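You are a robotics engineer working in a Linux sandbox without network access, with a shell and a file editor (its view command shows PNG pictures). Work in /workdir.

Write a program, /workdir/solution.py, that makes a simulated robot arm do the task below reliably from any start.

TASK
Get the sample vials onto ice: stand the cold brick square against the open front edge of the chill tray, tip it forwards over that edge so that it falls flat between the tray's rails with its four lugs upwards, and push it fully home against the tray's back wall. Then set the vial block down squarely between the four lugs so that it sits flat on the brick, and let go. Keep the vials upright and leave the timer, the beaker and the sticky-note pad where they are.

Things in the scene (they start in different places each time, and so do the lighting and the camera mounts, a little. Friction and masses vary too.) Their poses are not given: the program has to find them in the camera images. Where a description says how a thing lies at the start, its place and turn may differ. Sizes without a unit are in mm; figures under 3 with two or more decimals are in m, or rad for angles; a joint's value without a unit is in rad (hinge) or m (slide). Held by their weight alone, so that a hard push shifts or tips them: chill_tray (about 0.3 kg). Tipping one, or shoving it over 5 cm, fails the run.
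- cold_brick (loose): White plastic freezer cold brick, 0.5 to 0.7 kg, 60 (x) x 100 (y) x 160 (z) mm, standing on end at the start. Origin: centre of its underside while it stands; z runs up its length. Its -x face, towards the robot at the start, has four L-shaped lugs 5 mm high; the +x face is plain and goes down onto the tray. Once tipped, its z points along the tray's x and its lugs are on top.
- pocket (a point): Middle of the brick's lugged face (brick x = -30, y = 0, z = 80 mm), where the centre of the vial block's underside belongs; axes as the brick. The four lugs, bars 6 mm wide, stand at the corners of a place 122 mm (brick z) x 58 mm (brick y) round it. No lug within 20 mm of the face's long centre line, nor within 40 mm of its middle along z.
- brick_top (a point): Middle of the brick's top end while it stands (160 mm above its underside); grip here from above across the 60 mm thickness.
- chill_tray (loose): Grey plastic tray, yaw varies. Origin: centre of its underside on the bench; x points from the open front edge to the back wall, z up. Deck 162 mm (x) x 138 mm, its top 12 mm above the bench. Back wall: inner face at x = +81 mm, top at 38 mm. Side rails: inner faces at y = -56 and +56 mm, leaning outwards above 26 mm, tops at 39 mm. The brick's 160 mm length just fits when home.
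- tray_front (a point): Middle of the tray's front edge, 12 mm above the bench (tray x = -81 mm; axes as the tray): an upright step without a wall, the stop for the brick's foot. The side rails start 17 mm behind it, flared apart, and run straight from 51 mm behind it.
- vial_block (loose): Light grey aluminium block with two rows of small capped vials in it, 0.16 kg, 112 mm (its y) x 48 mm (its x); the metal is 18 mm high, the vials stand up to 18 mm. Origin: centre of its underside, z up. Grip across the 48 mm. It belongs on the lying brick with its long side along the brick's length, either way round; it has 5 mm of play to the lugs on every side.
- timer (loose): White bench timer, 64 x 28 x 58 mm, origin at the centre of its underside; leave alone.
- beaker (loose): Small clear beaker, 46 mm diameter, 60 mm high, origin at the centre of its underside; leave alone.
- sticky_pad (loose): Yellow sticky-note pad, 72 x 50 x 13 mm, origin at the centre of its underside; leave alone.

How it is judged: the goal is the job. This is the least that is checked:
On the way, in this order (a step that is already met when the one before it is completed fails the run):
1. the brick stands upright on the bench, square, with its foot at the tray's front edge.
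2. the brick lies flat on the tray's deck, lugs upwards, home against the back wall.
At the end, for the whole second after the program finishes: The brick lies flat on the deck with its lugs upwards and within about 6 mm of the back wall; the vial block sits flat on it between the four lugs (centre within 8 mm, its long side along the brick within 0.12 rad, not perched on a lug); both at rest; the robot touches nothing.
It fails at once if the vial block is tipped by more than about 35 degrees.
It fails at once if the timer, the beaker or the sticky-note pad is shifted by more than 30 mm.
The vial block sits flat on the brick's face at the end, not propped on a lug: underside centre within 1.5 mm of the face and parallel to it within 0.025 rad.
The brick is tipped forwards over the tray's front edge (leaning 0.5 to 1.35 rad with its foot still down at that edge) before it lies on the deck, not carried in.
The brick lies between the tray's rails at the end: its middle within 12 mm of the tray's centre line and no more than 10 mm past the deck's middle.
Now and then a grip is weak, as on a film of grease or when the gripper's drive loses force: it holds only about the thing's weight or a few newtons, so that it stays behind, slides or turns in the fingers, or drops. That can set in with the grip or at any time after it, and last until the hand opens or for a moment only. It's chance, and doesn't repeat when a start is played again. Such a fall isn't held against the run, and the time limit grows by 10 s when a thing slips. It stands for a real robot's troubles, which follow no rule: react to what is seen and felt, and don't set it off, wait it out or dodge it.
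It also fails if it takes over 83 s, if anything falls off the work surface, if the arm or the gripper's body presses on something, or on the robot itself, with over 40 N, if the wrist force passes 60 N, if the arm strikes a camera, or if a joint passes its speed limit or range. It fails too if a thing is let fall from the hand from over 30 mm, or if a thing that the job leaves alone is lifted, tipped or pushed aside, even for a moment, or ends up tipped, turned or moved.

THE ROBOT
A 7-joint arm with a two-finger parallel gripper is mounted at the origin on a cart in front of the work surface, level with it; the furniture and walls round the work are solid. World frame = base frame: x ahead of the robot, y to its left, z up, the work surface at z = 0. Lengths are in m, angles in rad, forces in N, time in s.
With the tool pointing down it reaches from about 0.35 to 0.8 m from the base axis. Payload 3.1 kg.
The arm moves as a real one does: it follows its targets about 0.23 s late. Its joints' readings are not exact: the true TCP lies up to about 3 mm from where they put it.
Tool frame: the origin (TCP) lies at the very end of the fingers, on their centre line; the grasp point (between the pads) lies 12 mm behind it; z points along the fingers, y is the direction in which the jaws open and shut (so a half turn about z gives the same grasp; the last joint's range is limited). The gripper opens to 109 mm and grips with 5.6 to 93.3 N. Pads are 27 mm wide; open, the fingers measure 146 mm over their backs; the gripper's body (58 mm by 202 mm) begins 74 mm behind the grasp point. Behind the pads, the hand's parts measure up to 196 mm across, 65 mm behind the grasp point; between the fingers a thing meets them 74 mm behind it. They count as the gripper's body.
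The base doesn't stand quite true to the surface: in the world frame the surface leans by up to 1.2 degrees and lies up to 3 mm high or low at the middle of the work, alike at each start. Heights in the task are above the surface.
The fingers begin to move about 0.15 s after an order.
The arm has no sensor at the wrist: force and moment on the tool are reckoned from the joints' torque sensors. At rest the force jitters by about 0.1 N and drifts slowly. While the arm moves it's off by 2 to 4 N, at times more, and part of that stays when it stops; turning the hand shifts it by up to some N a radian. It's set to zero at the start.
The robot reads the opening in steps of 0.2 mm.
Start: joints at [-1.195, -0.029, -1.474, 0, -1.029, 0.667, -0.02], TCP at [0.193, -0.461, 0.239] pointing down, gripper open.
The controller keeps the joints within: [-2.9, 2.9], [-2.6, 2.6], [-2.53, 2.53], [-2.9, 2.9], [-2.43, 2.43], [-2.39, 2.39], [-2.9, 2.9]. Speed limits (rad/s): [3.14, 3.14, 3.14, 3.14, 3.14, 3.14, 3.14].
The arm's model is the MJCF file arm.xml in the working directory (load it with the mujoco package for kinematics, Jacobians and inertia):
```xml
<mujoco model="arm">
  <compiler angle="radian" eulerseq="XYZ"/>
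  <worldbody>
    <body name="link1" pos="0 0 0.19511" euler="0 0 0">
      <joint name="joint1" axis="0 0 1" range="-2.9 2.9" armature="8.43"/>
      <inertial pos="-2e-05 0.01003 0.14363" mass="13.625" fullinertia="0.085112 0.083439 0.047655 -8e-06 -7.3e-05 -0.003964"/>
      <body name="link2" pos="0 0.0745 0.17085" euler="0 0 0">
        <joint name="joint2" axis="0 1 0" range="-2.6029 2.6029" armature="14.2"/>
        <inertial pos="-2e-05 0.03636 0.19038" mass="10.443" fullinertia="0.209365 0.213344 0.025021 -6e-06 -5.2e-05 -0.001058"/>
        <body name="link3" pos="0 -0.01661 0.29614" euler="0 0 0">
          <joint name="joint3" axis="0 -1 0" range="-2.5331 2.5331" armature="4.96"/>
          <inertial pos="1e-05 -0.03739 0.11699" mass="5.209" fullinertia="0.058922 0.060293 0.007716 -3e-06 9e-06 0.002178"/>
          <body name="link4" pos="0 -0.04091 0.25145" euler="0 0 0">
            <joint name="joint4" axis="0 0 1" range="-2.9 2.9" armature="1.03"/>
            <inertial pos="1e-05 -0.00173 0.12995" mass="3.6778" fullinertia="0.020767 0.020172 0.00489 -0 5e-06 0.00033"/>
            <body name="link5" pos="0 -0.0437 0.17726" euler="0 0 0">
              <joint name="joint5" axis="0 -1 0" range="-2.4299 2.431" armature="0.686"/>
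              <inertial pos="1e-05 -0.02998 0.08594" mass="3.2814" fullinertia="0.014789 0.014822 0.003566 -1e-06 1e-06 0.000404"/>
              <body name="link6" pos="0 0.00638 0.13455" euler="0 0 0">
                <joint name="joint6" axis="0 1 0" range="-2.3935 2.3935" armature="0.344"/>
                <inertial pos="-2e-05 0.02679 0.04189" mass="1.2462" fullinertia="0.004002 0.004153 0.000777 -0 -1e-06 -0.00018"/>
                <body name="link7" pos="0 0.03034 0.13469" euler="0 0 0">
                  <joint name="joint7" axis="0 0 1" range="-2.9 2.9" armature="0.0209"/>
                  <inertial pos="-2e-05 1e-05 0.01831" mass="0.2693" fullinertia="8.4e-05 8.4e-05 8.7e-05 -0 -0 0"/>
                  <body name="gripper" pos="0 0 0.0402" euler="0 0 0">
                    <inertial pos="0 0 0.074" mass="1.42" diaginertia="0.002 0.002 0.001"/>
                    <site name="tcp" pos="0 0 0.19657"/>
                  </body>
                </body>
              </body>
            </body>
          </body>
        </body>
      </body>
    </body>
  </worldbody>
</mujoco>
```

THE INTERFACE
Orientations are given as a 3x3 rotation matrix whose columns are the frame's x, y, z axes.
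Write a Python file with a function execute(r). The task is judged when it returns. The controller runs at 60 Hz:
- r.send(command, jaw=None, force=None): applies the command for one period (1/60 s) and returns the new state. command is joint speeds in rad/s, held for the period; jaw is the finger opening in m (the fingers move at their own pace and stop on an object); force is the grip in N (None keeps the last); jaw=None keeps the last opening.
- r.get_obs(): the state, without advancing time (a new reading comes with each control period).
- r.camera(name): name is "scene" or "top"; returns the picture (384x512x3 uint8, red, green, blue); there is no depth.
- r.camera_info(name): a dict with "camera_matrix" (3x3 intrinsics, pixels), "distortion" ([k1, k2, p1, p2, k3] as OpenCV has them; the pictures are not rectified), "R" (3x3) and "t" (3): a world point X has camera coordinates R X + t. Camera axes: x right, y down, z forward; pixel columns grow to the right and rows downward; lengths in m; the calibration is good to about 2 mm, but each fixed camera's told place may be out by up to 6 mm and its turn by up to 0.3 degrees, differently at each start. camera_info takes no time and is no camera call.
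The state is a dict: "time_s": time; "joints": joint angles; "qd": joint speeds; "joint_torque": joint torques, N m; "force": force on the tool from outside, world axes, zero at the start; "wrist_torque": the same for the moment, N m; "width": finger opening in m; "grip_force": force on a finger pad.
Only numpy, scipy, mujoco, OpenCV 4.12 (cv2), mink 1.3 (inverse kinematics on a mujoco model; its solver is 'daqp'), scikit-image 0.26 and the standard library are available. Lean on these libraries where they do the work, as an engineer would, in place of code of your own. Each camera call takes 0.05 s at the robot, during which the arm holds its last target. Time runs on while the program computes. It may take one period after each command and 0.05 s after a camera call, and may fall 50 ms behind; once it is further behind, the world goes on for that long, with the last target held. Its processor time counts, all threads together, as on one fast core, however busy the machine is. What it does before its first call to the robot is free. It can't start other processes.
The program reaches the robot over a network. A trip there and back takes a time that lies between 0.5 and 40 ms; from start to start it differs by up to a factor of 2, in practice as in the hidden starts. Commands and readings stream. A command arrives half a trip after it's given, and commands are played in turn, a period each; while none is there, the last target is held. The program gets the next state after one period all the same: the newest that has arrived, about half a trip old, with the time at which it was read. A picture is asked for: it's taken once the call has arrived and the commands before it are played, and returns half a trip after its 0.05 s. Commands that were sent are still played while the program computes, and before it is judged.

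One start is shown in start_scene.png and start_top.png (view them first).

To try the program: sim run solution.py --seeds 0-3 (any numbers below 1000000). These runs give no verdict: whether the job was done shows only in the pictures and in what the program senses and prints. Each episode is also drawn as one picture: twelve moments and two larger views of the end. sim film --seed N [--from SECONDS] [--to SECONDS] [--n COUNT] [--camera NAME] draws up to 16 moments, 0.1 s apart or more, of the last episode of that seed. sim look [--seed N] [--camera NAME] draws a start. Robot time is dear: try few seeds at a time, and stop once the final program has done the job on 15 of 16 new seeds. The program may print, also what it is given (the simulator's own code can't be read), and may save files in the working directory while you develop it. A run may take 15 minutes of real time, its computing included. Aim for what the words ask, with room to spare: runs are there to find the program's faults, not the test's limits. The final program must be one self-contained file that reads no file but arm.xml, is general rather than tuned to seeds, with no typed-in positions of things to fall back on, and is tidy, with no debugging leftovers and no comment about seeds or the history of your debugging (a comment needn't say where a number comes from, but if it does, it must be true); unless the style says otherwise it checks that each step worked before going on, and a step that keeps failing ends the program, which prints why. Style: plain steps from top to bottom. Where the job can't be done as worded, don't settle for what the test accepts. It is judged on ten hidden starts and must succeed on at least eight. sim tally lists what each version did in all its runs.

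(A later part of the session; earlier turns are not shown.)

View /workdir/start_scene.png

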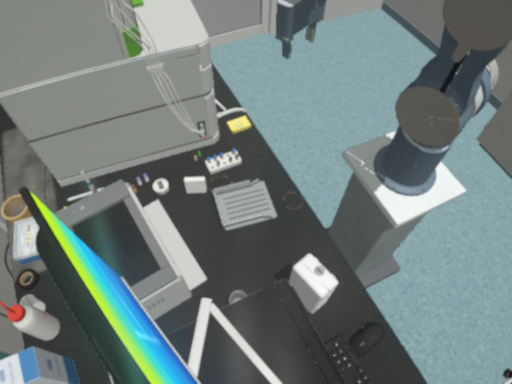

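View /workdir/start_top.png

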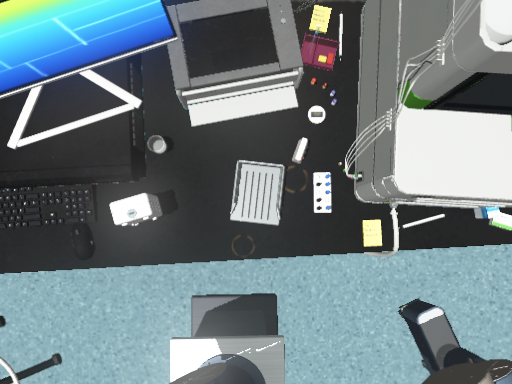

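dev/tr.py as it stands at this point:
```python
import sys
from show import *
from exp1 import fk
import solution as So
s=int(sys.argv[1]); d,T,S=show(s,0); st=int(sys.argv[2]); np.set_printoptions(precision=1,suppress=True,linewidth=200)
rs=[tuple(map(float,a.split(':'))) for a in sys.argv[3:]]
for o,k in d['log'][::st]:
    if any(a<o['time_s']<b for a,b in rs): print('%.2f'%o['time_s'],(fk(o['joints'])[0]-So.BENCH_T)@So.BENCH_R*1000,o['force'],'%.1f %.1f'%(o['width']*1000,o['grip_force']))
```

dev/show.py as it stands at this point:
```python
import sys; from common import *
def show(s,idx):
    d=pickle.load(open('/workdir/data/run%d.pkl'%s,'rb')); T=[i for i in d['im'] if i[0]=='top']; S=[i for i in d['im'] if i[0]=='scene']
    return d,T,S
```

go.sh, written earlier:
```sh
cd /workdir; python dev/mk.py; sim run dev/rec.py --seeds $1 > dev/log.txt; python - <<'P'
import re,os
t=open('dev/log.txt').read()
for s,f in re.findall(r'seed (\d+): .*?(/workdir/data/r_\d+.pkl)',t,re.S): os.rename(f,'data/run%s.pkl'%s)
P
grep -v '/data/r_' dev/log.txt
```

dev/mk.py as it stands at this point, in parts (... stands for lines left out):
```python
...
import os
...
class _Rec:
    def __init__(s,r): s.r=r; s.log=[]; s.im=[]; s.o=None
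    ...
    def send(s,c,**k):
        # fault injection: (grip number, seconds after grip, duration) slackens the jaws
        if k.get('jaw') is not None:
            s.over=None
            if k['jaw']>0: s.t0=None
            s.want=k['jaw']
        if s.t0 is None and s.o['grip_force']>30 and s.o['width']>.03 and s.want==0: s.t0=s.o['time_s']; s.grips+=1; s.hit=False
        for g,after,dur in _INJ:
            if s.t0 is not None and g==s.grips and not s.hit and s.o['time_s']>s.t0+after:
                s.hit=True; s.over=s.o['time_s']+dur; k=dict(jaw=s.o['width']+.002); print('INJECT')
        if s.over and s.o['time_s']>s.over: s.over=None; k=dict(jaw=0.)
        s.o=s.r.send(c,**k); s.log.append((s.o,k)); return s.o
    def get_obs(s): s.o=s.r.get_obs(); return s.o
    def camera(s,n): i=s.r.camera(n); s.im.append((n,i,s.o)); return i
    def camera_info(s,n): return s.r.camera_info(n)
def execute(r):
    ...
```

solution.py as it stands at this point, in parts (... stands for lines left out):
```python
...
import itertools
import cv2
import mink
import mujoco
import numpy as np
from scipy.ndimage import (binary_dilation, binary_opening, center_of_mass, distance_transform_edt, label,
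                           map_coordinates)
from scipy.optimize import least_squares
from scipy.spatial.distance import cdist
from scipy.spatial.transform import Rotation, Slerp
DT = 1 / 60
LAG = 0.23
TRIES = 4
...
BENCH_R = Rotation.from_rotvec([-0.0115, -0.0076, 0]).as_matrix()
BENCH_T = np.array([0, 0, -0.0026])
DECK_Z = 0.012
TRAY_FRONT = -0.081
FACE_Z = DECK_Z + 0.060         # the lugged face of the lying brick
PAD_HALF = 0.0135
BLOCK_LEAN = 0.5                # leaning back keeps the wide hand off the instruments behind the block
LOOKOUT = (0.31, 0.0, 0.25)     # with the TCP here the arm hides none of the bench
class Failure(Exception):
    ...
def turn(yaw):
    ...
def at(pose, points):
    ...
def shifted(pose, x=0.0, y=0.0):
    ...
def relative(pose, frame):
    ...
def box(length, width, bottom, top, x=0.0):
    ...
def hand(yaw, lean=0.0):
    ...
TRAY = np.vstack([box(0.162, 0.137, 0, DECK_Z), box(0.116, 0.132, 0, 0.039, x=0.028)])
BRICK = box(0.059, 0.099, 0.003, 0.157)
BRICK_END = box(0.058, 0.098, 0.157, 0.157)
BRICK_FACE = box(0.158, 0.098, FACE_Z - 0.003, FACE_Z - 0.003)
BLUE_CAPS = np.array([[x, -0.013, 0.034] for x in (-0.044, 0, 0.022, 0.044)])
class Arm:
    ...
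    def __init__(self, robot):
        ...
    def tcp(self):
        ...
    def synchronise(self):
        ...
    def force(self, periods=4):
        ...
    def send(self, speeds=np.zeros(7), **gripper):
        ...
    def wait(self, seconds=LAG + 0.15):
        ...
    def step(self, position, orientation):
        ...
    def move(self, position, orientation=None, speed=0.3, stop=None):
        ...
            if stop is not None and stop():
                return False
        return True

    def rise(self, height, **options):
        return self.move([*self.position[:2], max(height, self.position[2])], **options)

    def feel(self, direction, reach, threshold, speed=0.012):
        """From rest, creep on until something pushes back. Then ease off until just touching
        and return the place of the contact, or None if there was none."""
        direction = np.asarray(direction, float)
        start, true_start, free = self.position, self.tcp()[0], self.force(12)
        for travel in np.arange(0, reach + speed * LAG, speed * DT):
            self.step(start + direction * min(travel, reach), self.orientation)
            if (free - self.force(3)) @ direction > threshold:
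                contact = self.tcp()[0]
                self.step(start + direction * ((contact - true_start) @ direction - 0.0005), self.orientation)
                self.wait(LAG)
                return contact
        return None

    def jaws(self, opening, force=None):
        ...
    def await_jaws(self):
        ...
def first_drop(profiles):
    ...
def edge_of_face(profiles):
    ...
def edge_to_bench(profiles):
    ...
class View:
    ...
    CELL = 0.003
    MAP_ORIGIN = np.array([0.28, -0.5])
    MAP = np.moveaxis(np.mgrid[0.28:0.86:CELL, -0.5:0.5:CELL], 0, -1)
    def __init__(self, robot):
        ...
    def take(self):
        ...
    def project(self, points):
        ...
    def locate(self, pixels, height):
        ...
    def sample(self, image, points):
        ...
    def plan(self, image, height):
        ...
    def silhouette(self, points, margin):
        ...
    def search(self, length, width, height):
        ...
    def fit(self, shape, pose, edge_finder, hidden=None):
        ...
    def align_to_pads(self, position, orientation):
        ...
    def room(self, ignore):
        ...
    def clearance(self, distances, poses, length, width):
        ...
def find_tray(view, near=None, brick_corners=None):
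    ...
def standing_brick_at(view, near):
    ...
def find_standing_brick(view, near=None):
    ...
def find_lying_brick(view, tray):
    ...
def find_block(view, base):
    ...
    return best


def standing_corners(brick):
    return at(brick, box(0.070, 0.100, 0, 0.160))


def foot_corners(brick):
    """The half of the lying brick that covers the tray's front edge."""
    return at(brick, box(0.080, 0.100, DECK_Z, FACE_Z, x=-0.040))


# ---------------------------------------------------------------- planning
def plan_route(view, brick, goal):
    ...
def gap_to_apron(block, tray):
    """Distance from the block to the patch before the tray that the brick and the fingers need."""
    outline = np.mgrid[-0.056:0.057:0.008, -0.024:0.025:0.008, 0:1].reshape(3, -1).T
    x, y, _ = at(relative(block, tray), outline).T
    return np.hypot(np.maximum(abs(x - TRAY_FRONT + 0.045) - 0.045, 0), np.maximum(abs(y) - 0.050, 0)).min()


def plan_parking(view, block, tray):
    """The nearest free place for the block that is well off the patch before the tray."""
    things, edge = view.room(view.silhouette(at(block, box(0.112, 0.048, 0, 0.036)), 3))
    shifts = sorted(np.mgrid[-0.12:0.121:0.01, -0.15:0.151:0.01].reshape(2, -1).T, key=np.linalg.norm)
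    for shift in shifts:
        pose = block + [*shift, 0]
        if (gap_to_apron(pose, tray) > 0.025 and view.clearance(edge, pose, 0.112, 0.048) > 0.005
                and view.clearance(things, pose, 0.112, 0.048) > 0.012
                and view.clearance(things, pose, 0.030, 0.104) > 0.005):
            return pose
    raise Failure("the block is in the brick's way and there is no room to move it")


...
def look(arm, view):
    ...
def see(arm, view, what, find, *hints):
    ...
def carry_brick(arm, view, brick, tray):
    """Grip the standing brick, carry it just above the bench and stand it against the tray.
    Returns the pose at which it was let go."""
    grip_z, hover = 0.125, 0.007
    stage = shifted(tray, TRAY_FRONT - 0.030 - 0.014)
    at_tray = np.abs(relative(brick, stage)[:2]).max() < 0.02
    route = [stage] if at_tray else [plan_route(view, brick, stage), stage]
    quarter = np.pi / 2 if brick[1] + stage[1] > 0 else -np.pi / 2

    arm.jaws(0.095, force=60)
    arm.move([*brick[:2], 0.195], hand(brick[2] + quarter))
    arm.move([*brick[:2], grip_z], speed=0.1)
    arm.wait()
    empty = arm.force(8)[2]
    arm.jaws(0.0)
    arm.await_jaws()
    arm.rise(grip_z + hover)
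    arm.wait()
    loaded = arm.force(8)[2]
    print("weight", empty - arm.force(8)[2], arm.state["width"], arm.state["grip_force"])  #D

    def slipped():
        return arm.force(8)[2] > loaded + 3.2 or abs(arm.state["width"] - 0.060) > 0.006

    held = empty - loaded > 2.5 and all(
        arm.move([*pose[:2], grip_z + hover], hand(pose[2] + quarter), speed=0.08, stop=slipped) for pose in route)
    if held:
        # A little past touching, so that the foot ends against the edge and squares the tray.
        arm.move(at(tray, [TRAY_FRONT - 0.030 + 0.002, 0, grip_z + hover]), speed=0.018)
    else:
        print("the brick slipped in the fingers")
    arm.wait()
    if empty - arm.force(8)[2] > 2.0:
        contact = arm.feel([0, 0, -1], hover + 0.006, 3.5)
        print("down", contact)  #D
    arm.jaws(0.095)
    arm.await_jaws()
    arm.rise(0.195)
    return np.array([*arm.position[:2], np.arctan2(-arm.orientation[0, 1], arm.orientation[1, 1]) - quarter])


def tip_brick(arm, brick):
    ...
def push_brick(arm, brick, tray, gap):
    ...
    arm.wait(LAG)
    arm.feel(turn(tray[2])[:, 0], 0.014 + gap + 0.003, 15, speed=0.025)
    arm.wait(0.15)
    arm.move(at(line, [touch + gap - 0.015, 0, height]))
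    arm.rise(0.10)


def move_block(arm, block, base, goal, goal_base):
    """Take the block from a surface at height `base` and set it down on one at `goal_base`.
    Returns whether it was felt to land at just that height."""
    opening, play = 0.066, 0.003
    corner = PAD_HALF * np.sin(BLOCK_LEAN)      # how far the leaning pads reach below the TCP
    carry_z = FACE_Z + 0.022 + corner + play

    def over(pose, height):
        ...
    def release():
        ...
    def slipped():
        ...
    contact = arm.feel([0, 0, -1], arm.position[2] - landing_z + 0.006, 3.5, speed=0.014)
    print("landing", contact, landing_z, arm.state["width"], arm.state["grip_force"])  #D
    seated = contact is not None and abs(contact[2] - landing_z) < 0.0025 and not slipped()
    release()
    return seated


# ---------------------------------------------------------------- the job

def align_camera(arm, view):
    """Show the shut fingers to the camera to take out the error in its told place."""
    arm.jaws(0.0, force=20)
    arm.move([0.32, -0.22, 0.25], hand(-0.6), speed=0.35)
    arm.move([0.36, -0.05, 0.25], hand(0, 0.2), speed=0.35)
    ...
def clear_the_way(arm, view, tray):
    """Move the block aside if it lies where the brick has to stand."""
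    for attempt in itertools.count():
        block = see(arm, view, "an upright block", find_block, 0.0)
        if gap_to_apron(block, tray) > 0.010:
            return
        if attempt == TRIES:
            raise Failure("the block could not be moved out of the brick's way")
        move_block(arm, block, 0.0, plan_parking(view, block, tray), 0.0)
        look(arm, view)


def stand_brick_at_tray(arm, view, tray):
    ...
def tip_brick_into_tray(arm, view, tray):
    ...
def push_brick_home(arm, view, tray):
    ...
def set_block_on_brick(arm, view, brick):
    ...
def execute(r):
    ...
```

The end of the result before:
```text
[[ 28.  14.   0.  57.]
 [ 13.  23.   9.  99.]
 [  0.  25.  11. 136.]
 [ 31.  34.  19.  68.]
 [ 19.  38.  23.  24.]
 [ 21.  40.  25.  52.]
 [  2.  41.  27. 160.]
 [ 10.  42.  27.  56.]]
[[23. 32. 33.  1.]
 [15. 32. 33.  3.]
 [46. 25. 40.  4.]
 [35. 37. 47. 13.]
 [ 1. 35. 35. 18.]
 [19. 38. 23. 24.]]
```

```bash
cd /workdir; export PYTHONPATH=$PYTHONPATH:/workdir:/workdir/dev; python - <<'E'
s=open('solution.py').read()
def rep(a,b):
    global s
    assert a in s,a
    s=s.replace(a,b)
a=s.index('def move_block'); b=s.index('# ---------------------------------------------------------------- the job')
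s=s[:a]+'''def move_block(arm, view, block, base, goal, goal_base):
    """Take the block from a surface at height `base` and set it down on one at `goal_base`.
    Returns whether it was felt to land at just that height."""
    squeeze, play = 50, 0.003
    corner = PAD_HALF * np.sin(BLOCK_LEAN)      # how far the leaning pads reach below the TCP
    clear_z = FACE_Z + 0.065
    spare = finger_room(view, block) if base == 0 else np.inf
    opening = np.clip(0.056 + 2 * spare, 0.056, 0.066)

    def over(pose, height):
        return at(pose, [0.005, 0, height]), hand(pose[2], BLOCK_LEAN)

    def held():
        return abs(arm.state["width"] - 0.048) < 0.004 and arm.state["grip_force"] > squeeze / 2

    def lost():
        return arm.state["width"] < 0.025

    # Find the surface with the open fingers, from above the rails if they are close.
    arm.jaws(opening, force=squeeze)
    arm.move(*over(block, clear_z))
    start = 0.022 if spare > 0.005 else 0.044
    arm.move(*over(block, base + corner + start), speed=0.12)
    arm.wait()
    contact = arm.feel([0, 0, -1], start + 0.008, 3.0)
    print("surface", contact, base + corner, spare)  #D
    if contact is None or contact[2] > base + corner + 0.008:
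        print("the fingers did not reach the surface beside the block")
        arm.rise(clear_z, speed=0.08)
        return False

    # Grip the metal just above the surface. If the block does not come along, it goes back down here.
    arm.rise(arm.position[2] + play)
    arm.wait(LAG)
    arm.jaws(0.0)
    arm.await_jaws()
    grip_z = landing_z = arm.tcp()[0][2]
    print("grip", arm.tcp()[0], arm.state["width"], arm.state["grip_force"])  #D
    carry_z = grip_z - base + FACE_Z + 0.022
    carried = held() and arm.rise(carry_z, speed=0.1, stop=lambda: not held())
    if carried:
        arm.wait(LAG)
        carried = held()
    if carried:
        landing_z += goal_base - base
        arm.move(*over(goal, carry_z), speed=0.2)
    if not lost() and arm.position[2] > landing_z + 0.035:
        arm.move([*arm.position[:2], landing_z + 0.030], speed=0.1)
    arm.wait()

    contact = arm.feel([0, 0, -1], arm.position[2] - landing_z + 0.006, 3.5, stop=lost)
    print("landing", contact, landing_z, arm.state["width"], arm.state["grip_force"])  #D
    seated = carried and held() and contact is not None and abs(contact[2] - landing_z) < 0.0025
    if not (carried and held()):
        print("the block slipped in the fingers")
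        arm.rise(arm.position[2] + 0.002)
        arm.wait(LAG)
    if not lost():
        arm.jaws(opening)
        arm.await_jaws()
    arm.rise(clear_z, speed=0.08)
    return seated


'''+s[b:]
rep("move_block(arm, block,","move_block(arm, view, block,")
rep("def feel(self, direction, reach, threshold, speed=0.012):","def feel(self, direction, reach, threshold, speed=0.014, stop=None):")
rep('''                self.wait(LAG)
                return contact
''','''                self.wait(LAG)
                return contact
            if stop is not None and stop():
                break
''')
rep('''def plan_parking(''','''def finger_room(view, block):
    """The room left round the fingers when they only just straddle the block on the bench."""
    things, _ = view.room(view.silhouette(block_corners(block), 3))
    return view.clearance(things, block, 0.044, 0.093)


def plan_parking(''')
rep("view.silhouette(at(block, box(0.112, 0.048, 0, 0.036)), 3)","view.silhouette(block_corners(block), 3)")
rep('''def foot_corners(''','''def block_corners(block):
    return at(block, box(0.112, 0.048, 0, 0.036))


def foot_corners(''')
rep("TRAY_FRONT - 0.030 + 0.002, 0","TRAY_FRONT - 0.030 + 0.001, 0")
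open('solution.py','w').write(s)
s=open('dev/mk.py').read()
rep("k=dict(jaw=s.o['width']+.002)","k=dict(jaw=s.o['width']+.001)")
open('dev/mk.py','w').write(s)
E
INJ='[(2,0.3,0.4),(3,3.2,0.3)]' bash dev/go.sh 15 | grep -v -E ' (route|tray|vials|lying) ';  INJ='[(1,0.3,9),(3,1.0,0.3)]' bash dev/go.sh 46,7 | grep -v -E ' (route|tray|vials|lying) '
```

```text
seed 15: ran (65.4 s, 0.66 s of it while the program computed)
  peaks (forces smoothed over 0.04 s; joint_speed as a share of its limit): {'wrist_N': 39.6, 'joint_speed': 0.6}
  printed:
      4.1 calib 0.9878 [ 0.0003  0.0044 -0.    ]
      5.6 brick [0.4242 0.2545 0.0959] 0.9167
      5.6 stand [-0.0725  0.2969  0.2163]
      9.8 weight 7.4657 0.0597 59.9743
     15.8 down [ 0.4623 -0.0491  0.1244]
     18.5 brick [ 0.4629 -0.0506 -0.1199] 0.9167
     18.5 stand [-0.0011 -0.0013  0.0004]
     24.3 brick [ 0.4629 -0.0506 -0.1199] 0.0
     24.3 home 0.0283 -0.001
     31.1 home 0.0007 -0.0007
     35.8 surface [ 0.4693 -0.1747  0.0049] 0.0065 0.0117
     36.7 grip [ 0.4688 -0.1745  0.0061] 0.0477 49.9887
     36.8 INJECT
     37.5 landing None 0.0061 0.0235 0.0
     37.5 the block slipped in the fingers
     45.6 surface [ 0.467  -0.1742  0.0048] 0.0065 0.0132
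     46.5 grip [ 0.4669 -0.1745  0.006 ] 0.0477 49.9996
     47.7 landing None 0.006 0.0072 0.0
     47.7 the block slipped in the fingers
     49.5 INJECT
     55.6 surface [ 0.4612 -0.1754  0.0048] 0.0065 0.0212
     56.5 grip [ 0.4607 -0.1752  0.0058] 0.0477 49.9806
     61.1 landing [ 0.5915 -0.065   0.078 ] 0.0778 0.0477 32.5857
     63.9 placed [-0.0016  0.0003 -0.0004] True
     63.9 home 0.0006 -0.0007
     63.9 done: the block sits between the lugs of the brick, which is home in the tray
seed 15 drawn, picture: /workdir/pics/film_70_15.png
1 run
seed 46: ran (80.4 s, 0.51 s of it while the program computed)
  peaks (forces smoothed over 0.04 s; joint_speed as a share of its limit): {'wrist_N': 31.49, 'joint_speed': 0.64}
  printed:
      4.1 calib 0.9862 [ 0.0024 -0.0029  0.    ]
     10.5 surface [ 0.4435 -0.1654  0.0047] 0.0065 0.0615
     11.4 grip [ 0.4434 -0.1655  0.0063] 0.0477 49.9985
     11.5 INJECT
     14.3 landing [ 0.4435 -0.1654  0.0047] 0.0063 0.0488 2.9532
     14.3 the block slipped in the fingers
     22.9 surface [ 0.442  -0.1668  0.0047] 0.0065 0.0558
     23.8 grip [ 0.4419 -0.1668  0.0063] 0.0477 49.9957
     29.0 landing [ 0.462  -0.1967  0.0063] 0.0063 0.0477 50.0011
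     32.6 brick [ 0.4944  0.2336 -0.1257] 0.8519
     32.6 stand [ 0.0281  0.3265 -0.2011]
     36.4 weight 4.9925 0.0597 59.9288
     36.7 INJECT
     37.0 the brick slipped in the fingers
     40.1 brick [ 0.4929  0.2226 -0.0772] 0.8981
     40.1 stand [ 0.0258  0.3156 -0.1526]
     43.7 weight 4.6327 0.0597 59.9014
     50.0 down [ 0.4926 -0.0939  0.1244]
     52.8 brick [ 0.4943 -0.0933  0.0647] 0.9074
     52.8 stand [-0.0012  0.0001 -0.0054]
     58.8 brick [ 0.4943 -0.0933  0.0647] 0.0
     58.8 home 0.0277 0.0001
     65.8 home 0.0006 0.0004
     70.5 surface [ 0.4635 -0.1984  0.0048] 0.0065 0.0529
     71.4 grip [ 0.4629 -0.198   0.0059] 0.0477 49.9984
     76.1 landing [ 0.6234 -0.0841  0.0779] 0.0779 0.0477 49.9988
     78.9 placed [-0.001 -0.    -0.001] True
     78.9 home 0.0007 0.0001
     78.9 done: the block sits between the lugs of the brick, which is home in the tray
seed 7: ran (63.8 s, 0.66 s of it while the program computed)
  peaks (forces smoothed over 0.04 s; joint_speed as a share of its limit): {'wrist_N': 22.16, 'joint_speed': 0.55}
  printed:
      4.1 calib 0.9868 [0.0014 0.0011 0.    ]
      5.6 brick [ 0.4644 -0.2989  0.0434] 0.9074
      5.6 stand [ 0.0199 -0.2672  0.1775]
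      9.4 INJECT
      9.7 weight 0.3954 0.061 0.4369
      9.7 the brick slipped in the fingers
     12.9 brick [ 0.4657 -0.2987  0.0489] 0.9074
     12.9 stand [ 0.0211 -0.2668  0.183 ]
     16.7 weight 6.5602 0.0597 59.7401
     22.3 down [ 0.4819 -0.0311  0.124 ]
     25.2 brick [ 0.4814 -0.0305 -0.1335] 0.9259
     25.2 stand [-0.0021  0.0012 -0.003 ]
     31.0 brick [ 0.4814 -0.0305 -0.1335] 0.0
     31.0 home 0.0327 0.0016
     38.0 home 0.0011 0.0023
     42.7 surface [0.5118 0.1639 0.0065] 0.0065 0.0809
     43.6 grip [0.5113 0.1641 0.0076] 0.0477 49.9973
     44.4 INJECT
     45.8 landing None 0.0076 0.0004 0.0
     45.8 the block slipped in the fingers
     53.7 surface [0.5101 0.1844 0.0066] 0.0065 0.087
     54.6 grip [0.5092 0.1843 0.0077] 0.0477 49.9398
     59.5 landing [ 0.6104 -0.046   0.0785] 0.0797 0.0477 49.9415
     62.3 placed [ 0.0021  0.0006 -0.0038] True
     62.3 home 0.0012 0.0023
     62.3 done: the block sits between the lugs of the brick, which is home in the tray
seed 7 drawn, picture: /workdir/pics/film_72_7.png
seed 46 drawn, picture: /workdir/pics/film_72_46.png
2 run
```

```bash
cd /workdir; export PYTHONPATH=$PYTHONPATH:/workdir:/workdir/dev; python dev/tr.py 15 4 43:48.2; python - <<'E'
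from show import *
for s in (15,46,7):
    d,T,S=show(s,0); F=np.array([np.linalg.norm(o['force']) for o,k in d['log']]); t=np.array([o['time_s'] for o,k in d['log']])
    print(s,[(round(t[i],1),round(F[i])) for i in range(20,len(F)-20) if F[i]>15 and F[i]==F[i-20:i+20].max()])
E
```

```text
43.01 [ 466.7 -173.8   50.4] [-0.9  0.6 -0.4] 66.1 0.0
43.08 [ 466.2 -173.5   41.7] [-1.1  0.7 -0.4] 66.1 0.0
43.14 [ 465.9 -173.4   35.4] [-0.9 -0.4 -0.5] 66.1 0.0
43.21 [ 466.2 -173.8   31.9] [-2.1  0.3 -0.2] 66.1 0.0
43.27 [ 466.9 -174.5   30.5] [-2.6  0.3  0.8] 66.1 0.0
43.34 [ 467.7 -175.2   30.1] [-2.3 -0.7  0.5] 66.1 0.0
43.41 [ 468.  -175.4   29.7] [-2.2 -0.9  0.6] 66.1 0.0
43.48 [ 467.9 -175.4   29.3] [-2.8 -0.7  0.8] 66.1 0.0
43.54 [ 467.8 -175.3   28.9] [-2.5 -0.3  0.6] 66.1 0.0
43.61 [ 467.9 -175.5   28.5] [-2.1  0.2  0.9] 66.1 0.0
43.67 [ 468.1 -175.9   28.1] [-1.9  0.4  0.9] 66.1 0.0
43.74 [ 468.  -175.9   27.3] [-1.8 -0.3  1. ] 66.1 0.0
43.81 [ 467.6 -175.5   26.1] [-2.4 -0.3  0.7] 66.1 0.0
43.88 [ 467.3 -175.4   25. ] [-1.1  0.4 -0.7] 66.1 0.0
43.94 [ 467.3 -175.4   24. ] [-1.4  0.8 -0.7] 66.1 0.0
44.01 [ 467.2 -175.4   23.1] [-1.3  1.2 -0.5] 66.1 0.0
44.08 [ 467.2 -175.4   22.2] [-1.   0.6 -0.7] 66.1 0.0
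44.14 [ 467.1 -175.3   21.2] [-1.9  1.4 -0.5] 66.1 0.0
44.21 [ 467.1 -175.3   20.3] [-1.6  1.2  0.4] 66.1 0.0
44.27 [ 467.1 -175.3   19.3] [-2.   0.8 -0. ] 66.1 0.0
44.34 [ 467.1 -175.3   18.4] [-2.3  1.   0.2] 66.1 0.0
44.41 [ 467.1 -175.2   17.5] [-2.5  0.5 -0.5] 66.1 0.0
44.48 [ 467.1 -175.1   16.5] [-1.7  0.7  0.5] 66.1 0.0
44.54 [ 467.2 -175.1   15.6] [-1.6  0.   0.2] 66.1 0.0
44.61 [ 467.2 -175.    14.7] [-1.5 -0.1  0.1] 66.1 0.0
44.67 [ 467.2 -175.    13.7] [-1.7  0.5  0.4] 66.1 0.0
44.74 [ 467.2 -175.    12.8] [-0.9 -0.   0.5] 66.1 0.0
44.81 [ 467.2 -175.    11.9] [-1.1  1.1  0.1] 66.1 0.0
44.88 [ 467.2 -174.9   10.9] [-0.9  0.1  0.2] 66.1 0.0
44.94 [ 467.2 -174.9   10. ] [-0.9 -0.4 -0.6] 66.1 0.0
45.01 [ 467.2 -174.9    9.1] [-1.  -0.4  0. ] 66.1 0.0
45.08 [ 467.2 -174.9    8.1] [-1.2 -0.5  0.2] 66.1 0.0
45.14 [ 467.2 -174.8    7.2] [-1.3 -0.2 -0.4] 66.1 0.0
45.21 [ 467.  -174.6    6.2] [-1.6  0.2 -0.5] 66.1 0.0
45.27 [ 466.8 -174.2    5.1] [-1.7  1.   0. ] 66.1 0.5
45.34 [ 467.1 -174.2    4.8] [-12.1   2.2  14.1] 66.1 6.9
45.41 [ 467.1 -174.2    4.6] [-21.5   3.   29.6] 66.1 14.7
45.48 [ 467.2 -174.2    4.6] [-23.9   3.6  33.5] 66.1 16.6
45.54 [ 467.1 -174.2    4.6] [-24.2   3.6  33.3] 66.1 16.4
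45.61 [ 467.2 -174.2    4.6] [-24.2   3.6  33. ] 66.1 16.4
45.67 [ 467.2 -174.2    4.6] [-24.4   3.8  33. ] 66.1 16.5
45.74 [ 467.2 -174.2    4.6] [-23.7   3.6  32.3] 66.1 16.1
45.81 [ 467.1 -174.2    4.7] [-19.1   1.7  23.4] 66.1 11.8
45.88 [ 467.1 -174.2    4.8] [-11.3   1.   12.4] 66.1 5.9
45.94 [ 467.2 -174.3    5. ] [-4.6  0.6  3.5] 66.1 1.6
46.01 [ 467.6 -174.6    5.4] [-1.3  0.3  0.3] 66.1 0.0
46.08 [ 467.6 -174.9    5.8] [-1.1 -0.2  0.5] 66.1 0.0
46.14 [ 467.2 -174.6    5.7] [-1.1  0.1  0.1] 66.1 0.0
46.21 [ 467.  -174.5    5.8] [-0.8  0.2  0.3] 59.1 0.0
46.27 [ 467.2 -174.7    6. ] [ 0.  -0.7 -0.7] 47.7 41.3
46.34 [ 467.1 -174.6    6. ] [-1.1  0.6 -1.2] 47.7 50.0
46.41 [ 467.  -174.5    6. ] [-1.2  1.2 -1.4] 47.7 50.0
46.48 [ 466.9 -174.5    6. ] [-1.3  1.1 -1.6] 47.7 50.0
46.54 [ 466.9 -174.5    6. ] [-1.2  1.2 -1.7] 47.7 50.0
46.61 [ 466.7 -174.4    6.1] [-1.6  0.3 -1.7] 47.7 50.0
46.67 [ 465.9 -173.9    6.3] [-1.7  0.8 -2.1] 47.7 50.0
46.74 [ 465.2 -173.4    7.9] [-1.6  1.  -3. ] 47.7 50.0
46.81 [ 465.4 -173.8   12. ] [-1.7  0.2 -3.4] 47.7 50.0
46.88 [ 466.1 -174.6   18.2] [-2.2 -0.  -1.7] 47.7 50.0
46.94 [ 466.8 -175.    25.9] [-2.3  0.3 -1.4] 48.0 21.0
47.01 [ 467.4 -175.2   34.7] [-2.7  0.4 -1.8] 48.0 15.8
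47.08 [ 468.7 -175.9   43.8] [-1.5  0.6 -1. ] 48.0 15.6
47.14 [ 470.6 -177.4   50.3] [-1.1 -0.2  0.1] 48.0 15.5
47.21 [ 470.3 -177.1   50.9] [-1.4 -0.  -0.1] 48.0 15.5
47.27 [ 468.  -175.4   47.2] [-3.1  0.4 -1.4] 48.0 15.5
47.34 [ 466.9 -174.4   42.8] [-2.7  0.5 -1. ] 48.0 15.5
47.41 [ 466.1 -173.5   38.6] [-1.6  0.1 -2. ] 48.0 15.5
47.48 [ 465.7 -173.1   36.1] [-2.2  0.7 -2.2] 47.7 15.5
47.54 [ 466.1 -173.6   35.4] [-2.7  0.8 -1.5] 47.5 15.5
47.61 [ 467.  -174.4   35.7] [-1.8 -0.1  0.4] 34.0 0.0
47.67 [ 467.9 -175.2   36.3] [-0.6 -0.   0.7] 10.2 0.0
47.74 [ 467.9 -175.3   36.2] [-0.9 -0.1  0.2] 2.6 0.0
47.81 [ 467.6 -175.1   35.9] [-1.4  0.2  0. ] 0.7 0.0
47.88 [ 467.5 -175.1   35.8] [-1.4  0.6  0.2] 0.4 0.0
47.94 [ 467.6 -175.2   35.9] [-0.8  0.7  0.1] 0.4 0.0
48.01 [ 467.5 -175.1   35.9] [-0.9  0.5  0.5] 0.4 0.0
48.08 [ 467.3 -174.7   36. ] [-1.3  0.4  0.4] 0.4 0.0
48.14 [ 467.3 -174.7   36.3] [-1.2  0.6  1. ] 0.4 0.0
15 [(np.float64(35.7), 33), (np.float64(45.5), 42), (np.float64(55.7), 35)]
46 [(np.float64(10.4), 32), (np.float64(14.1), 29), (np.float64(22.8), 33), (np.float64(70.5), 28)]
7 [(np.float64(42.6), 24), (np.float64(53.6), 24)]
```

```bash
cd /workdir; export PYTHONPATH=$PYTHONPATH:/workdir:/workdir/dev; python - <<'E'
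s=open('solution.py').read()
def rep(a,b):
    global s
    assert a in s,a
    s=s.replace(a,b)
a=s.index('    def feel('); b=s.index('    def jaws(')
s=s[:a]+'''    def touch_down(self, height, stop=None):
        """From rest, creep down to a surface that is expected with the TCP at `height`, and ease
        off until just touching. Returns the height of the contact, or None if there was none."""
        free = self.force(12)[2]
        heights = [self.position[2]] * round(LAG / DT + 3)
        ahead = len(heights)
        while heights[-ahead] > height - 0.008 and not (stop is not None and stop()):
            heights.append(heights[-1] - DT * (0.012 if heights[-1] > height + 0.003 else 0.006))
            self.step(np.array([*self.position[:2], heights[-1]]), self.orientation)
            if self.force(3)[2] - free > 3.0:
                contact = self.tcp()[0][2]
                self.step(np.array([*self.position[:2], heights[-ahead] + 0.0005]), self.orientation)
                self.wait(LAG)
                return contact
        return None

'''+s[b:]
rep('''        contact = arm.feel([0, 0, -1], hover + 0.006, 3.5)
''','''        contact = arm.touch_down(grip_z)
''')
rep('''    arm.wait(LAG)
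    arm.feel(turn(tray[2])[:, 0], 0.014 + gap + 0.003, 15, speed=0.025)
    arm.wait(0.15)
''','''    arm.wait(LAG)
    free = arm.force(8)
    arm.move(at(line, [touch + gap + 0.003, 0, height]), speed=0.02,
             stop=lambda: np.linalg.norm(arm.force() - free) > 15)
    arm.wait()
''')
a=s.index('    contact = arm.feel([0, 0, -1], start'); b=s.index('    if not (carried and held()):')
s=s[:a]+'''    surface = arm.touch_down(base + corner)
    print("surface", surface, base + corner, spare)  #D
    if surface is None or surface > base + corner + 0.008:
        print("the fingers did not reach the surface beside the block")
        arm.rise(clear_z, speed=0.08)
        return False

    # Grip the metal with the pads just clear of the surface.
    for _ in range(2):
        arm.rise(arm.position[2] + surface + play - arm.tcp()[0][2])
        arm.wait(LAG)
    arm.jaws(0.0)
    arm.await_jaws()
    grip_z = arm.tcp()[0][2]
    print("grip", arm.tcp()[0], arm.state["width"], arm.state["grip_force"])  #D

    # Carry it. If the grip fails before the block is over the tray, it goes back to where it was.
    carry_z = grip_z - base + FACE_Z + 0.022
    carried = (held() and arm.rise(carry_z, speed=0.1, stop=lambda: not held())
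               and arm.move(*over(goal, carry_z), speed=0.2, stop=should_turn_back))
    landing_z = grip_z + goal_base - base if carried else grip_z
    if not carried and not lost():
        arm.move(*over(block, arm.position[2]), speed=0.2)
    if arm.position[2] > landing_z + 0.026 and not lost():
        arm.move([*arm.position[:2], landing_z + 0.022], speed=0.1)
    arm.wait()

    # Set it down and let go.
    landing = arm.touch_down(landing_z, stop=lost)
    print("landing", landing, landing_z, arm.state["width"], arm.state["grip_force"])  #D
    seated = carried and held() and landing is not None and abs(landing - landing_z) < 0.0025
'''+s[b:]
rep('''        return arm.state["width"] < 0.025
''','''        return arm.state["width"] < 0.025

    def should_turn_back():
        x, y, _ = relative(arm.position, goal)
        return not held() and (abs(x) > 0.150 or abs(y) > 0.120)
''')
rep("relative(arm.position, goal)","relative([*arm.position[:2], 0], goal)")
rep('''        return arm.force(8)[2] > loaded + 3.2 or abs(arm.state["width"] - 0.060) > 0.006
''','''        return (arm.force(8)[2] > loaded + 3.2 or abs(arm.state["width"] - 0.060) > 0.006
                or arm.state["grip_force"] < squeeze / 2)
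''')
rep("grip_z, hover = 0.125, 0.007","grip_z, hover, squeeze = 0.125, 0.007, 60")
rep("arm.jaws(0.095, force=60)","arm.jaws(0.095, force=squeeze)")
open('solution.py','w').write(s)
E
bash dev/go.sh 100-105 | grep -v -E ' (route|tray|vials|lying|calib) '
```

```text
seed 100: ran (46.2 s, 0.78 s of it while the program computed)
  peaks (forces smoothed over 0.04 s; joint_speed as a share of its limit): {'wrist_N': 8.66, 'joint_speed': 0.58}
  printed:
      5.8 brick [ 0.4836 -0.1837  0.3469] 0.9434
      5.8 stand [ 0.0189 -0.2052  0.2394]
      9.7 weight 6.3925 0.0597 59.9946
     14.7 down 0.1258
     17.4 brick [0.4461 0.0201 0.1147] 0.9444
     17.4 stand [-0.0001  0.0019 -0.0005]
     23.0 brick [0.4461 0.0201 0.1147] 0.0
     23.0 home 0.0311 0.0015
     30.3 home 0.0001 0.0023
     35.6 surface 0.0063 0.0065 0.1027
     36.9 grip [0.4929 0.2468 0.0104] 0.0475 49.9976
     42.0 landing 0.0814 0.0824 0.0477 40.9666
     44.7 placed [ 0.0024 -0.0005 -0.0014] True
     44.7 home -0.0 0.0023
     44.7 done: the block sits between the lugs of the brick, which is home in the tray
seed 101: ran (46.63 s, 1.12 s of it while the program computed)
  peaks (forces smoothed over 0.04 s; joint_speed as a share of its limit): {'wrist_N': 7.52, 'joint_speed': 0.54}
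  printed:
      5.9 brick [ 0.4741 -0.1614  0.1179] 0.9038
      5.9 stand [-0.045  -0.1225  0.07  ]
     10.1 weight 6.9142 0.0597 59.8199
     14.3 down 0.1241
     17.0 brick [ 0.5147 -0.0363  0.0443] 0.9423
     17.0 stand [-0.0017  0.0006 -0.005 ]
     23.0 brick [ 0.5147 -0.0363  0.0443] 0.0
     23.0 home 0.0268 0.0002
     30.4 home 0.0006 0.0008
     35.4 surface 0.0067 0.0065 0.1252
     36.8 grip [0.4523 0.2014 0.0106] 0.0475 49.9991
     42.3 landing 0.0813 0.0826 0.0475 49.9989
     45.1 placed [ 0.0024 -0.0001  0.0069] True
     45.1 home 0.0006 0.0008
     45.1 done: the block sits between the lugs of the brick, which is home in the tray
seed 102: ran (46.23 s, 1.18 s of it while the program computed)
  peaks (forces smoothed over 0.04 s; joint_speed as a share of its limit): {'wrist_N': 6.63, 'joint_speed': 0.59}
  printed:
      5.9 brick [ 0.48   -0.1411  0.4161] 0.9057
      5.9 stand [ 0.0313 -0.169   0.5155]
     10.1 weight 7.199 0.0597 59.9983
     14.8 down 0.126
     17.6 brick [ 0.4688  0.0321 -0.0932] 0.9143
     17.6 stand [-0.0015  0.0028 -0.0001]
     23.4 brick [ 0.4688  0.0321 -0.0932] 0.0
     23.4 home 0.025 0.003
     30.5 home 0.0003 0.0035
     35.6 surface 0.0068 0.0065 0.0295
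     37.0 grip [0.5401 0.173  0.0105] 0.0475 49.9978
     42.0 landing 0.0814 0.0825 0.0475 50.0008
     44.8 placed [0.0035 0.0009 0.0028] True
     44.8 home 0.0003 0.0035
     44.8 done: the block sits between the lugs of the brick, which is home in the tray
seed 103: ran (48.36 s, 1.25 s of it while the program computed)
  peaks (forces smoothed over 0.04 s; joint_speed as a share of its limit): {'wrist_N': 8.67, 'joint_speed': 0.57}
  printed:
      5.9 brick [0.4115 0.2553 0.2012] 0.9259
      5.9 stand [-0.136   0.2508  0.3655]
     10.6 weight 4.1733 0.0597 59.9313
     16.1 down 0.1281
     18.8 brick [ 0.5083 -0.0144 -0.1568] 0.9528
     18.8 stand [-0.0006  0.001  -0.0004]
     24.7 brick [ 0.5083 -0.0144 -0.1568] 0.0
     24.7 home 0.0298 0.0012
     32.1 home 0.0006 0.0018
     37.6 surface 0.005 0.0065 0.0635
     38.9 grip [ 0.468  -0.2784  0.0091] 0.0475 50.0001
     44.1 landing 0.0818 0.0811 0.0475 50.0009
     47.0 placed [-0.0002  0.0007  0.0071] True
     47.0 home 0.0006 0.0018
     47.0 done: the block sits between the lugs of the brick, which is home in the tray
seed 104: ran (46.68 s, 0.72 s of it while the program computed)
  peaks (forces smoothed over 0.04 s; joint_speed as a share of its limit): {'wrist_N': 10.86, 'joint_speed': 0.54}
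  printed:
      5.6 brick [0.4248 0.2357 0.3206] 0.8889
      5.6 stand [0.0571 0.1856 0.1334]
     10.0 weight 5.8386 0.0597 59.8956
     15.3 down 0.1243
     18.2 brick [0.4055 0.0436 0.1856] 0.8704
     18.2 stand [-0.0004 -0.      0.0007]
     23.7 brick [0.4055 0.0436 0.1856] 0.0
     23.7 home 0.0273 -0.0002
     30.7 home 0.0005 0.0004
     36.1 surface 0.005 0.0065 0.1107
     37.5 grip [ 0.5343 -0.193   0.0092] 0.0475 50.0002
     42.6 landing 0.0813 0.0812 0.0475 50.0006
     45.2 placed [ 0.0002 -0.0001  0.0052] True
     45.2 home 0.0005 0.0004
     45.2 done: the block sits between the lugs of the brick, which is home in the tray
seed 105: ran (46.55 s, 0.5 s of it while the program computed)
  peaks (forces smoothed over 0.04 s; joint_speed as a share of its limit): {'wrist_N': 10.25, 'joint_speed': 0.57}
  printed:
      5.6 brick [ 0.5009 -0.2253  0.1154] 0.9811
      5.6 stand [ 0.061  -0.2189  0.114 ]
      9.6 weight 4.7503 0.0597 59.8596
     15.2 down 0.1241
     18.0 brick [ 0.4409 -0.0053  0.0062] 0.972
     18.0 stand [-0.0019  0.0012  0.003 ]
     23.6 brick [ 0.4409 -0.0053  0.0062] 0.0
     23.6 home 0.0261 0.0018
     30.6 home 0.0004 0.0021
     35.9 surface 0.0055 0.0065 0.1053
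     37.2 grip [0.4726 0.2239 0.0097] 0.0475 49.9999
     42.4 landing 0.0815 0.0817 0.0475 50.002
     45.0 placed [ 0.0007  0.0004 -0.0015] True
     45.0 home 0.0004 0.0021
     45.0 done: the block sits between the lugs of the brick, which is home in the tray
seed 100 drawn, picture: /workdir/pics/film_78_100.png
seed 101 drawn, picture: /workdir/pics/film_78_101.png
seed 102 drawn, picture: /workdir/pics/film_78_102.png
seed 103 drawn, picture: /workdir/pics/film_78_103.png
seed 104 drawn, picture: /workdir/pics/film_78_104.png
seed 105 drawn, picture: /workdir/pics/film_78_105.png
6 run
```

```bash
cd /workdir; export PYTHONPATH=$PYTHONPATH:/workdir:/workdir/dev; python dev/tr.py 103 4 14.8:16.6; echo; python dev/tr.py 102 5 35:37.4 41.2:43;  sed -n '/^seed 102: /,/^seed 103: /p' dev/log.txt | tail -16;  python - <<'E'
from show import *
z=lambda i:cv2.resize(i,None,fx=6,fy=6,interpolation=cv2.INTER_CUBIC)
rows=[]
for s in (100,101,102):
  d,T,S=show(s,0)
  rows.append(np.vstack([z(T[-1][1][135:235,175:275]),z(S[-1][1][150:270,205:305])]))
save('pics/z3.png',np.hstack(rows))
E
```

View /workdir/pics/z3.png

```text
14.83 [499.3 -13.1 130.9] [-2.2  0.9 -6.1] 59.7 60.0
14.90 [500.9 -13.4 130.8] [-2.3  1.  -5.8] 59.7 60.0
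14.97 [502.3 -13.7 130.8] [-1.8  0.1 -5.7] 59.7 60.0
15.03 [502.7 -13.9 130.7] [-3.1  0.5 -5.7] 59.7 60.0
15.10 [503.4 -14.1 130.5] [-3.6  0.2 -5.9] 59.7 60.0
15.17 [504.3 -14.2 130.6] [-3.3  0.7 -5.7] 59.7 60.0
15.23 [504.9 -14.2 130.7] [-3.1  0.6 -6.1] 59.7 60.0
15.30 [505.2 -14.2 130.9] [-3.6  1.  -6.2] 59.7 60.0
15.37 [505.3 -14.2 130.9] [-3.8  0.9 -6.6] 59.7 60.0
15.43 [505.5 -14.3 131. ] [-4.   0.6 -6.5] 59.7 60.0
15.50 [505.6 -14.3 131. ] [-4.1  0.7 -5.4] 59.7 60.0
15.57 [505.6 -14.3 130.9] [-4.1  0.7 -5.7] 59.7 60.0
15.63 [505.6 -14.3 130.6] [-3.8  1.1 -5.4] 59.7 60.0
15.70 [505.7 -14.3 130.3] [-3.2  1.1 -5. ] 59.7 60.0
15.77 [506.2 -14.3 129.7] [-3.   1.  -5.4] 59.7 60.0
15.83 [506.4 -14.3 128.8] [-2.5  0.6 -6. ] 59.7 60.0
15.90 [506.5 -14.2 128.1] [-2.1  2.6 -2.1] 59.7 60.0
15.97 [506.4 -14.2 128.1] [-2.7  1.8  1.5] 59.7 60.0
16.03 [506.5 -14.2 128.1] [-2.6  1.6  0.7] 59.7 60.0
16.10 [506.4 -14.2 128.1] [-2.7  1.7  1.1] 59.7 60.0
16.17 [506.5 -14.2 128.1] [-2.7  1.7  1. ] 59.7 60.0
16.23 [506.5 -14.2 128.1] [-2.8  1.5  1.1] 59.7 60.0
16.30 [506.5 -14.2 128.1] [-2.8  1.4  1.2] 59.7 60.0
16.37 [507.1 -14.4 128.1] [-1.6  0.2 -1. ] 66.7 0.0
16.43 [506.6 -14.4 128. ] [-2.4  0.4 -1.2] 78.5 0.0
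16.50 [506.5 -14.4 128. ] [-2.1  0.3 -0.6] 90.0 0.0
16.57 [506.4 -14.4 128. ] [-2.4  0.1 -1.1] 93.7 0.0

35.06 [540.1 172.8   8.9] [ 0.2  1.9 -1.6] 66.1 0.0
35.14 [540.1 172.8   8.2] [ 0.6  1.6 -0.8] 66.1 0.0
35.23 [540.1 172.9   7.6] [ 0.1  0.9 -0.3] 66.1 0.0
35.31 [540.1 172.9   7. ] [ 0.3  0.4 -0.5] 66.1 0.0
35.39 [540.2 172.9   6.8] [-1.3  0.5  2.8] 66.1 1.5
35.48 [540.2 172.9   6.7] [-3.   0.4  5.6] 66.1 2.9
35.56 [540.2 172.9   6.7] [-2.8  0.3  5. ] 66.1 2.6
35.64 [540.2 172.9   6.7] [-2.8  0.4  4.8] 66.1 2.5
35.73 [540.2 172.9   6.7] [-2.5  0.7  4.5] 66.1 2.2
35.81 [540.2 172.9   6.9] [-0.2  0.2  0.3] 66.1 0.3
35.89 [540.1 173.1   7.7] [-0.5  0.3 -1. ] 66.1 0.0
35.98 [540.7 173.8   9.2] [ 0.   0.8 -1.1] 66.1 0.0
36.06 [540.9 173.9  10.1] [-0.4  0.5 -1.1] 66.1 0.0
36.14 [540.5 173.5  10.3] [-0.2  0.3 -0.4] 66.1 0.0
36.23 [540.3 173.3  10.3] [-0.   0.7 -0.4] 66.1 0.0
36.31 [540.3 173.3  10.4] [ 0.3  0.7 -0.3] 66.1 0.0
36.39 [540.2 173.1  10.4] [ 0.2  0.5 -0.2] 66.1 0.0
36.48 [540.2 173.1  10.5] [ 0.3  0.4 -0.3] 66.1 0.0
36.56 [540.2 173.1  10.5] [ 0.4  0.6 -0.1] 66.1 0.0
36.64 [540.2 173.1  10.5] [ 0.3  0.4 -0.2] 66.1 0.0
36.73 [540.2 173.1  10.5] [ 0.4  0.6 -0.1] 56.5 0.0
36.81 [540.1 173.   10.5] [0.4 0.6 0.3] 47.5 50.0
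36.89 [540.1 173.   10.5] [0.3 0.5 0.1] 47.5 50.0
36.98 [540.1 173.   10.5] [0.3 0.5 0.2] 47.5 50.0
37.06 [540.1 173.   10.5] [ 0.3  0.4 -0.1] 47.5 50.0
37.14 [539.8 173.   10.6] [ 0.5  0.8 -2.2] 47.5 50.0
37.23 [539.1 172.7  12. ] [ 0.5  0.9 -2.8] 47.5 50.0
37.31 [538.7 172.2  16.3] [-0.5  0.8 -4.1] 47.5 50.0
37.39 [539.1 172.5  23.9] [-0.3 -0.2 -3.7] 47.5 50.0
41.23 [599.   21.   83.8] [-0.1  0.5 -1.7] 47.5 50.0
41.31 [599.   21.   83.2] [ 0.4  0.4 -1.2] 47.5 50.0
41.39 [599.   21.   82.7] [ 0.1 -0.1 -1.4] 47.5 50.0
41.48 [599.   21.   82.2] [-0.5 -0.2 -1.7] 47.5 50.0
41.56 [599.   21.   81.7] [-0.5 -0.8 -1.7] 47.5 50.0
41.64 [599.4  21.1  81.5] [-0.1 -0.9 -0.4] 47.5 50.0
41.73 [599.8  21.1  81.4] [-0.1 -0.8  0.8] 47.5 50.0
41.81 [600.2  21.1  81.4] [-0.2 -0.7  3.3] 47.5 50.0
41.89 [600.4  21.1  81.4] [ 0.3 -0.4  2.9] 47.5 50.0
41.98 [600.4  21.1  81.4] [ 0.2 -0.3  3.2] 47.5 50.0
42.06 [600.4  21.2  81.4] [-0.1 -0.3  3.4] 47.5 50.0
42.14 [600.3  21.1  81.4] [ 1.1 -0.2  2.7] 47.5 50.0
42.23 [598.8  20.9  80.4] [ 0.9 -0.5 -0.2] 54.5 0.0
42.31 [597.6  20.6  79.5] [ 0.5  0.2 -0.8] 63.9 0.0
42.39 [598.3  20.8  80.3] [ 1.2  0.3 -0.5] 65.6 0.0
42.48 [598.1  20.7  80.2] [ 0.9  0.4 -0.8] 65.8 0.0
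42.56 [598.2  20.8  80.4] [ 0.7  0.2 -0.7] 66.1 0.0
42.64 [598.3  20.9  80.7] [ 0.2  0.  -1.1] 66.1 0.0
42.73 [597.4  20.9  81.7] [ 0.1 -0.8 -1.9] 66.1 0.0
42.81 [597.4  20.9  86. ] [-0.6 -0.4 -2. ] 66.1 0.0
42.89 [598.4  21.   93.7] [-0.1  0.4 -0.5] 66.1 0.0
42.98 [599.3  21.1 103.1] [ 0.2  1.4 -1.2] 66.1 0.0
     30.5 tray [ 0.593   0.0177 -0.0928] 0.7789
     30.5 home 0.0003 0.0035
     30.5 vials [ 0.5332  0.1632 -0.4905] 0.0021 15
     30.5 vials [ 0.536   0.1749 -0.4905] 0.0004 15
     35.6 surface 0.0068 0.0065 0.0295
     37.0 grip [0.5401 0.173  0.0105] 0.0475 49.9978
     42.0 landing 0.0814 0.0825 0.0475 50.0008
     44.8 lying [ 0.594   0.0211 -0.0908] 1.0
     44.8 vials [ 0.5975  0.0217 -0.0881] 0.0002 15
     44.8 placed [0.0035 0.0009 0.0028] True
     44.8 lying [ 0.594   0.0211 -0.0907] 1.0
     44.8 tray [ 0.593   0.0177 -0.0927] 0.7789
     44.8 home 0.0003 0.0035
     44.8 done: the block sits between the lugs of the brick, which is home in the tray
    /workdir/data/r_1799217711411355870.pkl
seed 103: ran (48.36 s, 1.25 s of it while the program computed)
```

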